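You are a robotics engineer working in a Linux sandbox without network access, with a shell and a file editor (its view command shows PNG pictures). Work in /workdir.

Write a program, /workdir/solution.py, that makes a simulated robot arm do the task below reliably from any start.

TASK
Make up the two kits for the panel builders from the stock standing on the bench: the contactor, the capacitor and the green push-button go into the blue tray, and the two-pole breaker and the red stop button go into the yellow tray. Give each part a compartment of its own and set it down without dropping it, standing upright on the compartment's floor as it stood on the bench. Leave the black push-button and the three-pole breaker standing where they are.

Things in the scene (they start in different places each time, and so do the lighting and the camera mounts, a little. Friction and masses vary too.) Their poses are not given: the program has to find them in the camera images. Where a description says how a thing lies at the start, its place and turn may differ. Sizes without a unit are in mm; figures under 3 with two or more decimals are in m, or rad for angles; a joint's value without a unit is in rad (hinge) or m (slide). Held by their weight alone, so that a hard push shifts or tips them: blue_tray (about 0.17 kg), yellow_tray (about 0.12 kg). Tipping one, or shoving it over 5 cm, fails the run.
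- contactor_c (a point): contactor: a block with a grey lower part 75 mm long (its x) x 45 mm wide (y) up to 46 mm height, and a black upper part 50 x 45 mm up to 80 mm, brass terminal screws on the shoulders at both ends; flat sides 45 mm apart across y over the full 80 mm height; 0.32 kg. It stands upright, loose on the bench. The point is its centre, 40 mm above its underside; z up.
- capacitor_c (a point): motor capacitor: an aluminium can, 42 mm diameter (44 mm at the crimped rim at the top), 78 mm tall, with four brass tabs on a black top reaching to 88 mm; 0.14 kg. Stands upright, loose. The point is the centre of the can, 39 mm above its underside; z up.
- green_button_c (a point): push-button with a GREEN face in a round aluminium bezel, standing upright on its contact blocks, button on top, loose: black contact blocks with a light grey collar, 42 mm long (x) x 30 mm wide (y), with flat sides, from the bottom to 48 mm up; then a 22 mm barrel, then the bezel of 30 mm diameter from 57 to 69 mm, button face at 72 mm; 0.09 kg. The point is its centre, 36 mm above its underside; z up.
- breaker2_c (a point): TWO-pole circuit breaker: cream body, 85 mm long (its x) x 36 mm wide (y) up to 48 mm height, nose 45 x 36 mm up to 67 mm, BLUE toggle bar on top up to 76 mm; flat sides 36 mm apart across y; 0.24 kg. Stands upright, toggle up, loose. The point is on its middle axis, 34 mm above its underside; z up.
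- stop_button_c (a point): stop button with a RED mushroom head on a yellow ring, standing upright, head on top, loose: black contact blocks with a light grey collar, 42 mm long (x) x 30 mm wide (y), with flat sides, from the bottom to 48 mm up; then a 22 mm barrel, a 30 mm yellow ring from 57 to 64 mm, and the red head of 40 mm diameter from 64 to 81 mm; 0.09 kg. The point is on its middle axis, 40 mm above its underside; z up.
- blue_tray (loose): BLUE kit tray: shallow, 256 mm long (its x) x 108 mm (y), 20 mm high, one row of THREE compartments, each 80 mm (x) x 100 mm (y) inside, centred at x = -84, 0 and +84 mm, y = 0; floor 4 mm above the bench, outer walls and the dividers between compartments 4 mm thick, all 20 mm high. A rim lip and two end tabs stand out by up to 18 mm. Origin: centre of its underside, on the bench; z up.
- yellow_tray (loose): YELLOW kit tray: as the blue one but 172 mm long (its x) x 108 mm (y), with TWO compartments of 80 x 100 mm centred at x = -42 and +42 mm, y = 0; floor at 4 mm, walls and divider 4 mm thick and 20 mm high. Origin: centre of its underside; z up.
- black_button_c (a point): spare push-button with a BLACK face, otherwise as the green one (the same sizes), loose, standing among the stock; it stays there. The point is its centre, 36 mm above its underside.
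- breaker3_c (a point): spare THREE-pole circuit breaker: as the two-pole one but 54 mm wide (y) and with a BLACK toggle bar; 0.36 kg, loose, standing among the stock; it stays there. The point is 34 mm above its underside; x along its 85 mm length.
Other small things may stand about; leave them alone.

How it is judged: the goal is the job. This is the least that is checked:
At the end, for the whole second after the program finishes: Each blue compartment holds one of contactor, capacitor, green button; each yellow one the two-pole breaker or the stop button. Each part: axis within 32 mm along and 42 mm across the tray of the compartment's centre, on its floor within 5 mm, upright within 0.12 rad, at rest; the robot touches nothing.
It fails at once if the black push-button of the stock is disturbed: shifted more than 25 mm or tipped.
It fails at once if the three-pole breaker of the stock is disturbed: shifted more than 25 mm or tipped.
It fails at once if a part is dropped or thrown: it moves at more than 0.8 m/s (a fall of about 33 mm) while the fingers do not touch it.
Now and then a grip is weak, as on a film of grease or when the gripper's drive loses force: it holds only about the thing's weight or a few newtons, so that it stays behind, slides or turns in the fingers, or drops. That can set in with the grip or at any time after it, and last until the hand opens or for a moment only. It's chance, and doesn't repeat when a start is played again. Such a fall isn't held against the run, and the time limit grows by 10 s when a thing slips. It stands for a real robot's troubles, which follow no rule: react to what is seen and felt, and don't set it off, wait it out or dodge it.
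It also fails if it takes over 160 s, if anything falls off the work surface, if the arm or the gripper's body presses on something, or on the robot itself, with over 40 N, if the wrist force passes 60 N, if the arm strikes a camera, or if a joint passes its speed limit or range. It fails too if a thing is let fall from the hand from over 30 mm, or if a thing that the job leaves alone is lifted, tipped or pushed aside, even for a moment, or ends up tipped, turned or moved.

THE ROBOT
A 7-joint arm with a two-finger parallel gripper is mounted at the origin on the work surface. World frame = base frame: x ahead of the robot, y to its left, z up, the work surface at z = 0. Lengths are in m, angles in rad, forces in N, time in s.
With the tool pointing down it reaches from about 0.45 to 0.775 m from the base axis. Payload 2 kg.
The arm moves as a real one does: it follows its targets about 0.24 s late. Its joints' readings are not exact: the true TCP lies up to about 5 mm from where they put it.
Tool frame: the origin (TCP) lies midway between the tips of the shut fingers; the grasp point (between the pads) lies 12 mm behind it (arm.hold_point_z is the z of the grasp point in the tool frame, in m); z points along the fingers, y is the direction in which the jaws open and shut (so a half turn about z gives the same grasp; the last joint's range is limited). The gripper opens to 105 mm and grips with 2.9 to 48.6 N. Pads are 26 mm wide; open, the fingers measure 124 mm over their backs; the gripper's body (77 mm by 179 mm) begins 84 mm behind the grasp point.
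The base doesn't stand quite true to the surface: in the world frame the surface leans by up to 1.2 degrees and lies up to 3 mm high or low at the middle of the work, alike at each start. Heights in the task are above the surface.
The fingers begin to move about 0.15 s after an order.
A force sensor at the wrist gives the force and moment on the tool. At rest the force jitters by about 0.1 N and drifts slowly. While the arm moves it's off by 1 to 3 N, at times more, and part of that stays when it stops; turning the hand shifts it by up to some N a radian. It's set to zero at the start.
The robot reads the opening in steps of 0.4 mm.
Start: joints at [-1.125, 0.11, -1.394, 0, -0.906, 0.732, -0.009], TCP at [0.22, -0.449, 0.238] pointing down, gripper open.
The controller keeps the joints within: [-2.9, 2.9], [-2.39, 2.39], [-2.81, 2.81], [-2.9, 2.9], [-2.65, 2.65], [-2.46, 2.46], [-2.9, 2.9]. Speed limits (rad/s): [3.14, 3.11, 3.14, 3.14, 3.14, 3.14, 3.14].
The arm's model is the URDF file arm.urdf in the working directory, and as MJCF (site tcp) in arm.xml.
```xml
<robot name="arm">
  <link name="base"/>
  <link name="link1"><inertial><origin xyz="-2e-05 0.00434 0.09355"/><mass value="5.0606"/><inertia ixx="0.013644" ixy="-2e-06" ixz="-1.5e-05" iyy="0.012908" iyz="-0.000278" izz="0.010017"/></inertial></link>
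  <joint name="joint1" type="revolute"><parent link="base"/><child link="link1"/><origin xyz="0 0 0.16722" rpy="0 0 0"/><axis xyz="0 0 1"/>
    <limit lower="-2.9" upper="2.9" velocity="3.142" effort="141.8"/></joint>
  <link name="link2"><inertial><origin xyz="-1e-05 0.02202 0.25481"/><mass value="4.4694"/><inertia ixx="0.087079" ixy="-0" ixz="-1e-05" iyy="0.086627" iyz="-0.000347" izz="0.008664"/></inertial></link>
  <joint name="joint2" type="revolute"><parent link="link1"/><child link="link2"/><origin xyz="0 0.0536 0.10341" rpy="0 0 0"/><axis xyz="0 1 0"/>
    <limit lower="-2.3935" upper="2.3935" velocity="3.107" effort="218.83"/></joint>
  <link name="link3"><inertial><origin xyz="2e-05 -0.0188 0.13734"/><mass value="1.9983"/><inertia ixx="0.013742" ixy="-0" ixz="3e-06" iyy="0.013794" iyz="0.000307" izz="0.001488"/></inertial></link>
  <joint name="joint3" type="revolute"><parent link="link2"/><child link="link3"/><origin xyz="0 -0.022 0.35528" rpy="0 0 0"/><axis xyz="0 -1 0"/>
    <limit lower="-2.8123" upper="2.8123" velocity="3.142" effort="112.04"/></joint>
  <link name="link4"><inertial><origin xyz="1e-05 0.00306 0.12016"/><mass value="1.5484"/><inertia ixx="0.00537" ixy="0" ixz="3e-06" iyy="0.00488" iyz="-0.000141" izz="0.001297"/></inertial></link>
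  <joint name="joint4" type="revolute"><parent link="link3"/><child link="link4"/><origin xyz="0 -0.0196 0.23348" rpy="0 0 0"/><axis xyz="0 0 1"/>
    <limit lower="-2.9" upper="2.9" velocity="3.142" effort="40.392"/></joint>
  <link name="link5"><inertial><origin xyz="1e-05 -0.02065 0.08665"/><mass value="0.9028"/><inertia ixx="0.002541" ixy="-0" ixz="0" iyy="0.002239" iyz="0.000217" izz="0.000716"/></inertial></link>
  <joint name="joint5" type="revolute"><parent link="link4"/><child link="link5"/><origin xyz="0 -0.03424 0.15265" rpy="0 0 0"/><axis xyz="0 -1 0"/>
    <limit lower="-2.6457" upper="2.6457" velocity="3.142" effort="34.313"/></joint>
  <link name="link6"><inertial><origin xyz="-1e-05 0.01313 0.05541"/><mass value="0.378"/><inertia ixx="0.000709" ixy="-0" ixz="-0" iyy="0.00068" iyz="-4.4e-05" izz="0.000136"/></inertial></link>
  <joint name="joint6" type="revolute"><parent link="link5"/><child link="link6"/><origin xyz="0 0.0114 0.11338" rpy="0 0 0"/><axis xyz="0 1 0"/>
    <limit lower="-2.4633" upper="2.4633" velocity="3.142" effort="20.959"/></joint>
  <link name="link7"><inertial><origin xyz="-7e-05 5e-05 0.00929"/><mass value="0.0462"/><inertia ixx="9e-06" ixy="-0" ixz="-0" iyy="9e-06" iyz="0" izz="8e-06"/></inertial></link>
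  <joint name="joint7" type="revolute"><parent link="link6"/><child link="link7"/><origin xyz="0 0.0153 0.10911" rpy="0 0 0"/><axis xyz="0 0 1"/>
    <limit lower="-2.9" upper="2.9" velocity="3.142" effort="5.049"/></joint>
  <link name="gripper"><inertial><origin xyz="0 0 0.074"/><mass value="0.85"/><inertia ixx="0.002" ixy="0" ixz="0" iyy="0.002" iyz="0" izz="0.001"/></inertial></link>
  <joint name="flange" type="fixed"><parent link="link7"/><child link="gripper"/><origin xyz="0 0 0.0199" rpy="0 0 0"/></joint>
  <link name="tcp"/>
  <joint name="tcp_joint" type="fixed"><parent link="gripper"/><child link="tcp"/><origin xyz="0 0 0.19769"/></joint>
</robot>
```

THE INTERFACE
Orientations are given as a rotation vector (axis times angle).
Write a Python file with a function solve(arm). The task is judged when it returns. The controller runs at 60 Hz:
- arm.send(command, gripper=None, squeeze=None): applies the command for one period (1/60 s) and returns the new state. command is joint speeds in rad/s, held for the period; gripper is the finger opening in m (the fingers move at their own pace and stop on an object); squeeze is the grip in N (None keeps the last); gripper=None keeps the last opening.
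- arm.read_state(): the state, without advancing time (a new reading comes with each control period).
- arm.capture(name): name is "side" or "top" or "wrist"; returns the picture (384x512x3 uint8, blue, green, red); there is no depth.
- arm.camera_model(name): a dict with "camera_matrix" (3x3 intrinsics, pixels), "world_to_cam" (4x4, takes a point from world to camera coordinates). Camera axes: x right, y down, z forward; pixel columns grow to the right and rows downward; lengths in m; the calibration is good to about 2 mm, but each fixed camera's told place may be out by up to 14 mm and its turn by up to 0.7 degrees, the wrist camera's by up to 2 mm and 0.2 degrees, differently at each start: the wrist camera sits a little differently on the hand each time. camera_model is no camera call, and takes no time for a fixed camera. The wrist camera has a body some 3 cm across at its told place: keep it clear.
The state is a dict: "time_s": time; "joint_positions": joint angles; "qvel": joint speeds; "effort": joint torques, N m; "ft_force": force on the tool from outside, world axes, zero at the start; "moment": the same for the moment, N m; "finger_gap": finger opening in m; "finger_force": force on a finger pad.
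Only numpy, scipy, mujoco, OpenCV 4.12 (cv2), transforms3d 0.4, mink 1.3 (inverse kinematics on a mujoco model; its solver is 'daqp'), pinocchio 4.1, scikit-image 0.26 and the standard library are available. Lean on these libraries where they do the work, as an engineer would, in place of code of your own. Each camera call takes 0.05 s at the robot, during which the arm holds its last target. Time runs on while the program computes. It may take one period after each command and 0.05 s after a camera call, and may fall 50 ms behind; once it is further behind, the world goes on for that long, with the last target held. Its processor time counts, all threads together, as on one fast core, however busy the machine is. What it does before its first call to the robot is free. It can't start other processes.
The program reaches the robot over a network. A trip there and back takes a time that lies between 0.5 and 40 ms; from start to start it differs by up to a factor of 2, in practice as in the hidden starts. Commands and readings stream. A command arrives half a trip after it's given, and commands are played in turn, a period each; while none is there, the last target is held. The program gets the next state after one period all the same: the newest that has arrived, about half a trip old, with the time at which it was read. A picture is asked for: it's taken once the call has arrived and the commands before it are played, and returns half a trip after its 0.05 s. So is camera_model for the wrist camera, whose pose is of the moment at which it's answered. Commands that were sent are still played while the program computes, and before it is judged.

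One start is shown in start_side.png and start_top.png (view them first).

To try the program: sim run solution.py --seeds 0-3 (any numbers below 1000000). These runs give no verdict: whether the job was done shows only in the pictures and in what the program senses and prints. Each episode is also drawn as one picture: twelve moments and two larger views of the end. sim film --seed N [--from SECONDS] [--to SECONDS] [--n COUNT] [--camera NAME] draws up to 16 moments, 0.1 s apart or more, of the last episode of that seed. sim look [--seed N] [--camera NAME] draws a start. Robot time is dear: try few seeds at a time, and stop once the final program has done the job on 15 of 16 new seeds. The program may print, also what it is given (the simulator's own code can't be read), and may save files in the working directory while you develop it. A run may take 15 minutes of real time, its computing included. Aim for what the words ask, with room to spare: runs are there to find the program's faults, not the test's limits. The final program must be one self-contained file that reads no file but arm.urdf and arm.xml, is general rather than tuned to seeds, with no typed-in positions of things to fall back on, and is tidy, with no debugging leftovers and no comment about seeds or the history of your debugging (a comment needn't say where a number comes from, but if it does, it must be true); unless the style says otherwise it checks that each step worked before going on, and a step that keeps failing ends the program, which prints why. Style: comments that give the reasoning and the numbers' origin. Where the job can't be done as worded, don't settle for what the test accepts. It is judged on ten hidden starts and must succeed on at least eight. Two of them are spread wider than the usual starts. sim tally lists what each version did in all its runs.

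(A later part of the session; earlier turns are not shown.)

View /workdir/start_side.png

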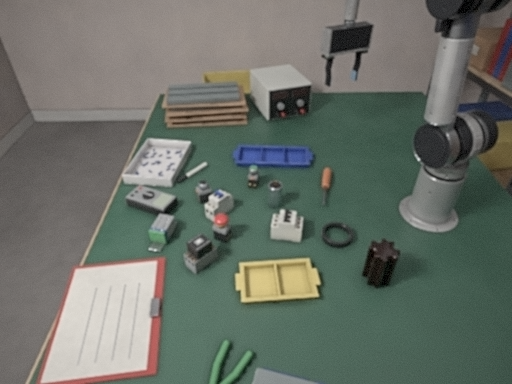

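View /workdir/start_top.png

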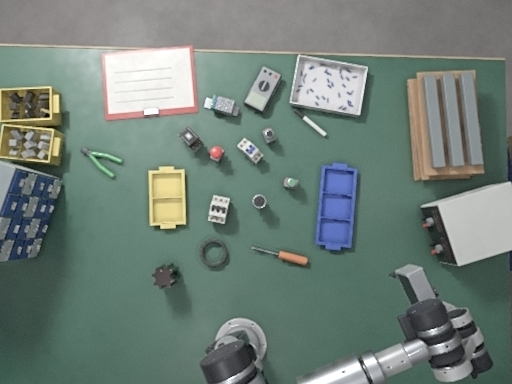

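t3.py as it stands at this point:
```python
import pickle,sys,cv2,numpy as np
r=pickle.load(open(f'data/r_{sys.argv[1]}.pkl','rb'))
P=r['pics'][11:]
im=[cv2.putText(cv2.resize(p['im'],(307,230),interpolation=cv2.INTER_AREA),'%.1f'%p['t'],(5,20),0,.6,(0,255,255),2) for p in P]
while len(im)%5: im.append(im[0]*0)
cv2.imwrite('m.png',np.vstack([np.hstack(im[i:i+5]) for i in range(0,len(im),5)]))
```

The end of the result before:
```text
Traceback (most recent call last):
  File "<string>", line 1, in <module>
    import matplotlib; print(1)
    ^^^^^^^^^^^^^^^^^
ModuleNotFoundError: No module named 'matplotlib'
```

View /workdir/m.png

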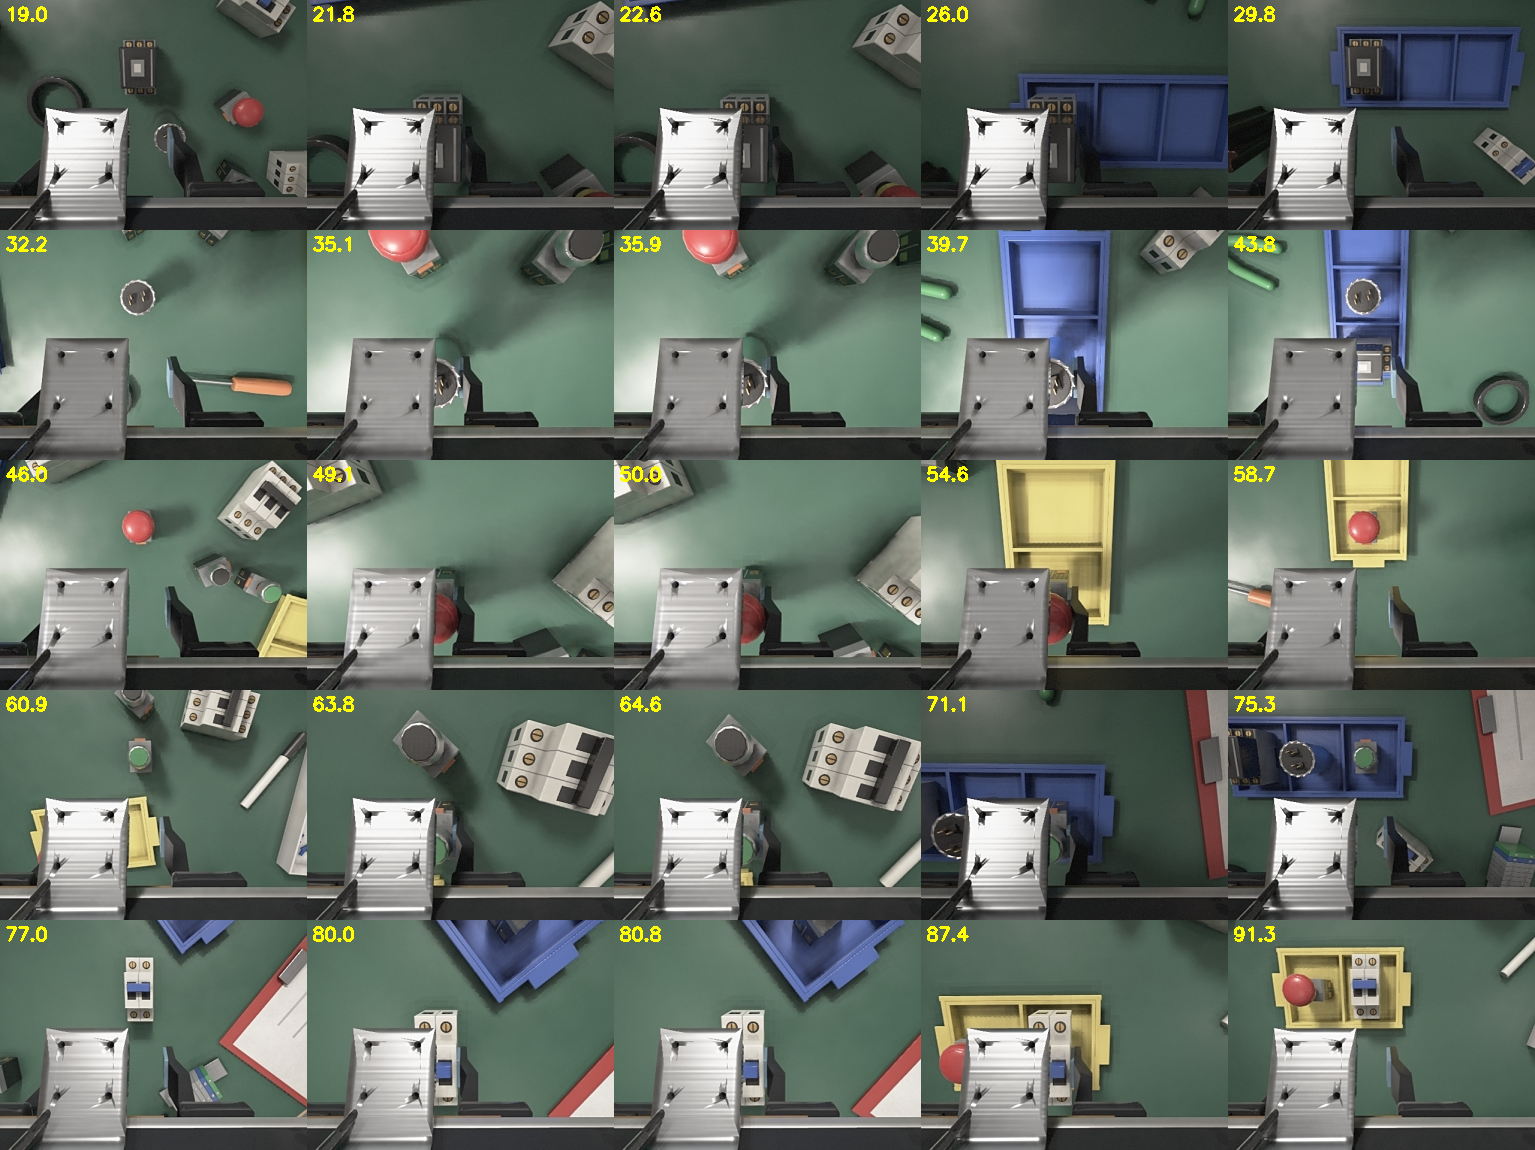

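```bash
cd /workdir; cat > t4.py <<'E'
import pickle,sys,cv2,numpy as np,mujoco
r=pickle.load(open(f'data/r_{sys.argv[1]}.pkl','rb')); L=r['log']
m=mujoco.MjModel.from_xml_path('arm.xml'); d=mujoco.MjData(m)
def fk(q): d.qpos[:]=q; mujoco.mj_kinematics(m,d); return d.site_xpos[0].copy()
rows=[]
for w in sys.argv[2:]:
    t0,t1=map(float,w.split('-')); S=L[(L[:,0]>t0)&(L[:,0]<t1)]
    im=np.full((300,1500,3),255,np.uint8); x=(S[:,0]-t0)/(t1-t0)*1500
    for k in range(-5,6): cv2.line(im,(0,150+k*30),(1500,150+k*30),(220,220,220))
    for t in range(int(t0)+1,int(t1)+1):
        u=int((t-t0)/(t1-t0)*1500); cv2.line(im,(u,0),(u,300),(220,220,220)); cv2.putText(im,str(t),(u,295),0,.4,0)
    z=np.array([fk(q)[2] for q in S[:,9:16]])
    for y,c in [((S[:,3]-S[0,3])*30,(0,0,255)),((S[:,4]-S[0,4])*30,(0,180,0)),((S[:,5]-S[0,5])*30,(255,0,0)),(S[:,2]*4,(0,150,255)),((S[:,1]-.035)*6000,(200,0,200)),((z-z[0])*2000,(0,0,0))]:
        cv2.polylines(im,[np.int32(np.c_[x,150-y])],False,c,1,cv2.LINE_AA)
    rows.append(im)
cv2.imwrite('m2.png',np.vstack(rows))
E
python t4.py d853d 20.8-28.5 34-42.5 48-57.5 62.8-74 79-90
```

View /workdir/m2.png

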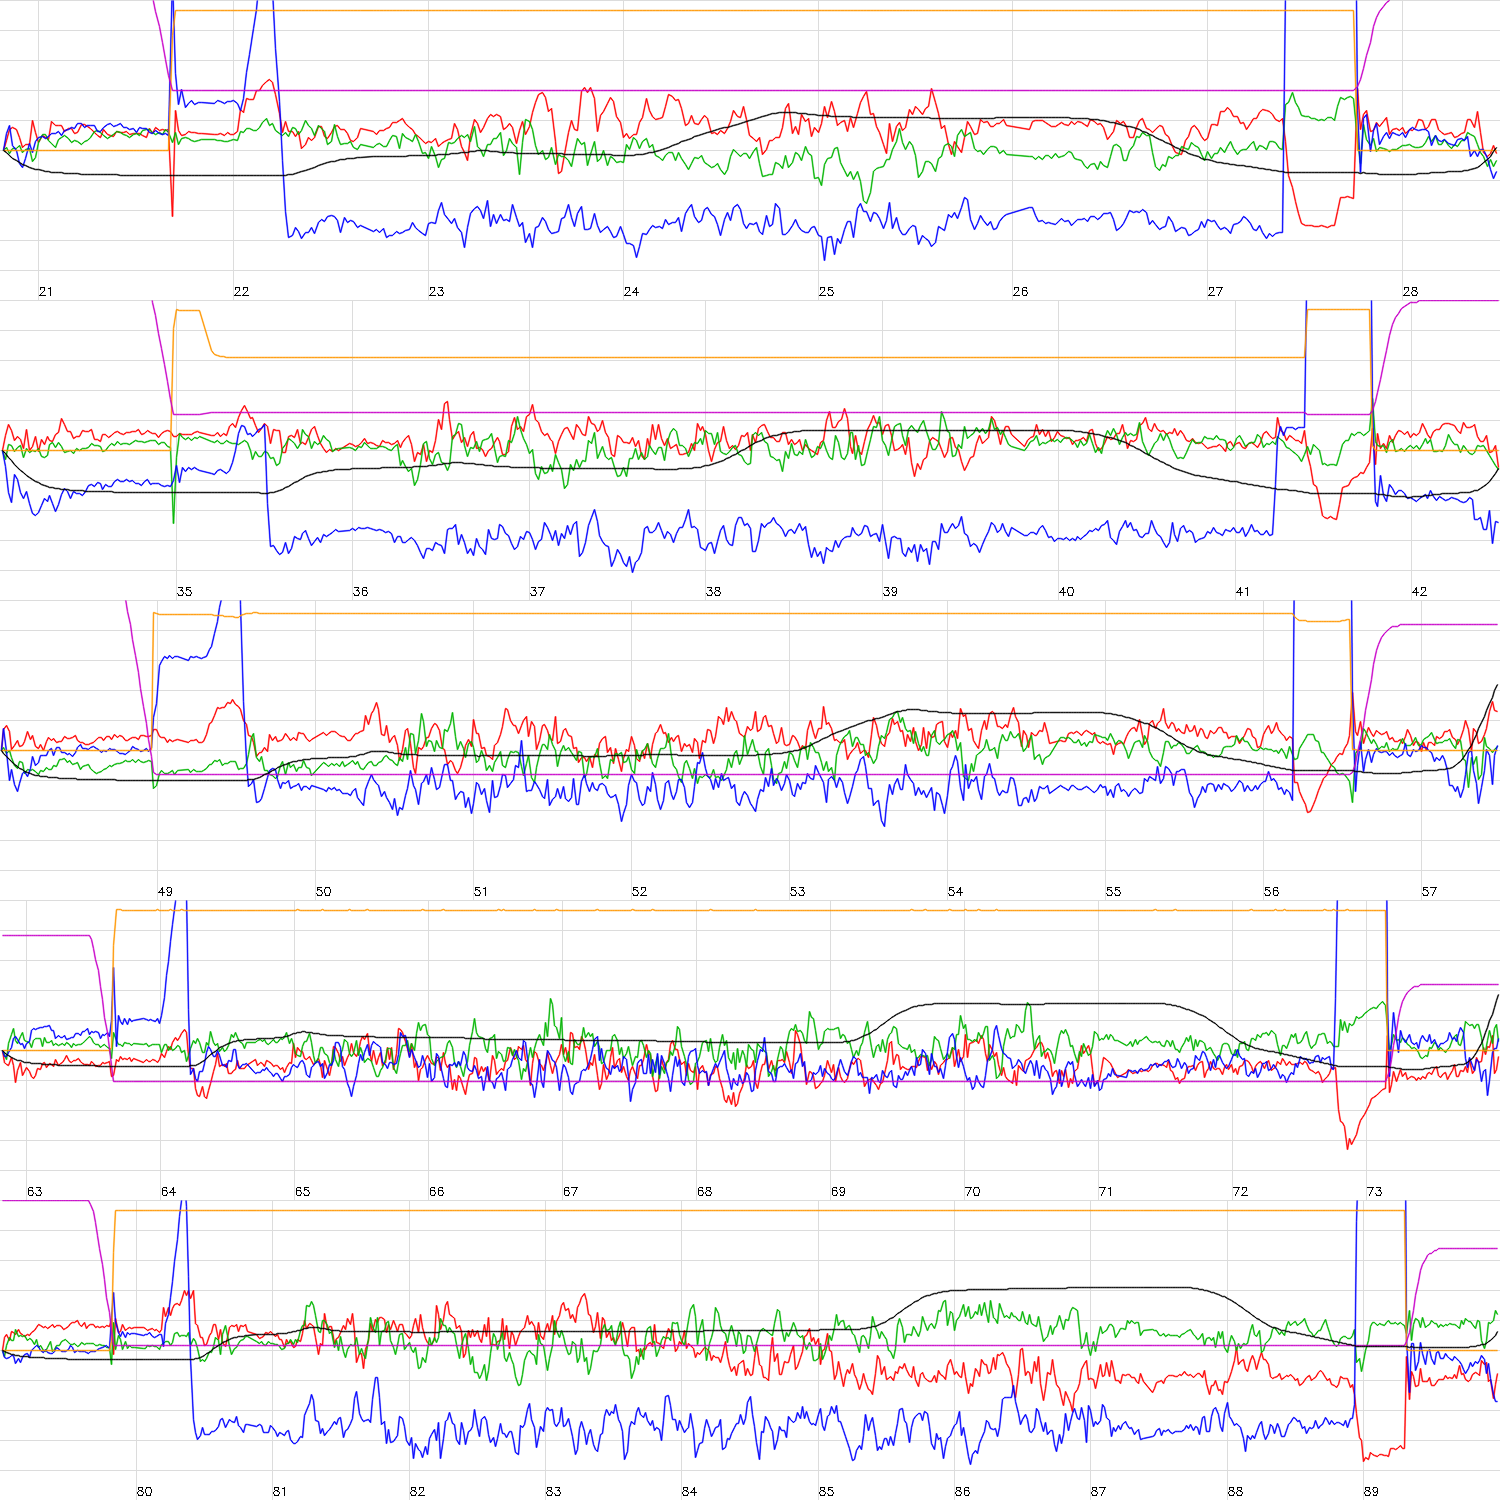

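```bash
cd /workdir; cat > t5.py <<'E'
import pickle,sys,cv2,numpy as np
r=pickle.load(open(f'data/r_{sys.argv[1]}.pkl','rb')); P=r['pics'][11:]
def feat(im):
    f=np.log(cv2.GaussianBlur(im[140:340,180:290].astype('f'),(0,0),1.0)+15)
    g=cv2.Sobel(f,-1,0,1,scale=1/8)
    return g/np.sqrt(cv2.GaussianBlur((g*g).sum(2),(0,0),2.5)+.02**2)[...,None]
rows=[[],[]]
for k in range(5):
    F=[feat(P[5*k+i]['im']) for i in (1,2,3)]
    for i in (0,2):
        rows[0].append(cv2.resize((255*(P[5*k+1+i]['im'][140:340,200:275]/255)**.6).astype('uint8'),None,fx=2,fy=2))
        rows[1].append(cv2.resize(np.clip(128+F[i][:,20:95]*120,0,255).astype('uint8'),None,fx=2,fy=2))
    for f in F[1:]:
        c=cv2.matchTemplate(f[15:185,40:62],F[0][50:175,40:62],cv2.TM_CCOEFF_NORMED)[:,0]
        print(k,c.argmax()-35,c[35].round(2),c[:31].max().round(2))
cv2.imwrite('m.png',np.vstack([np.hstack(x) for x in rows]))
E
python t5.py d853d
```

View /workdir/m.png

```text
0 0 0.83 0.23
0 0 0.72 0.28
1 0 0.9 0.14
1 0 0.77 0.23
2 0 0.91 0.11
2 0 0.73 0.16
3 0 0.83 0.11
3 0 0.63 0.07
4 0 0.99 0.1
4 0 0.95 0.13
```

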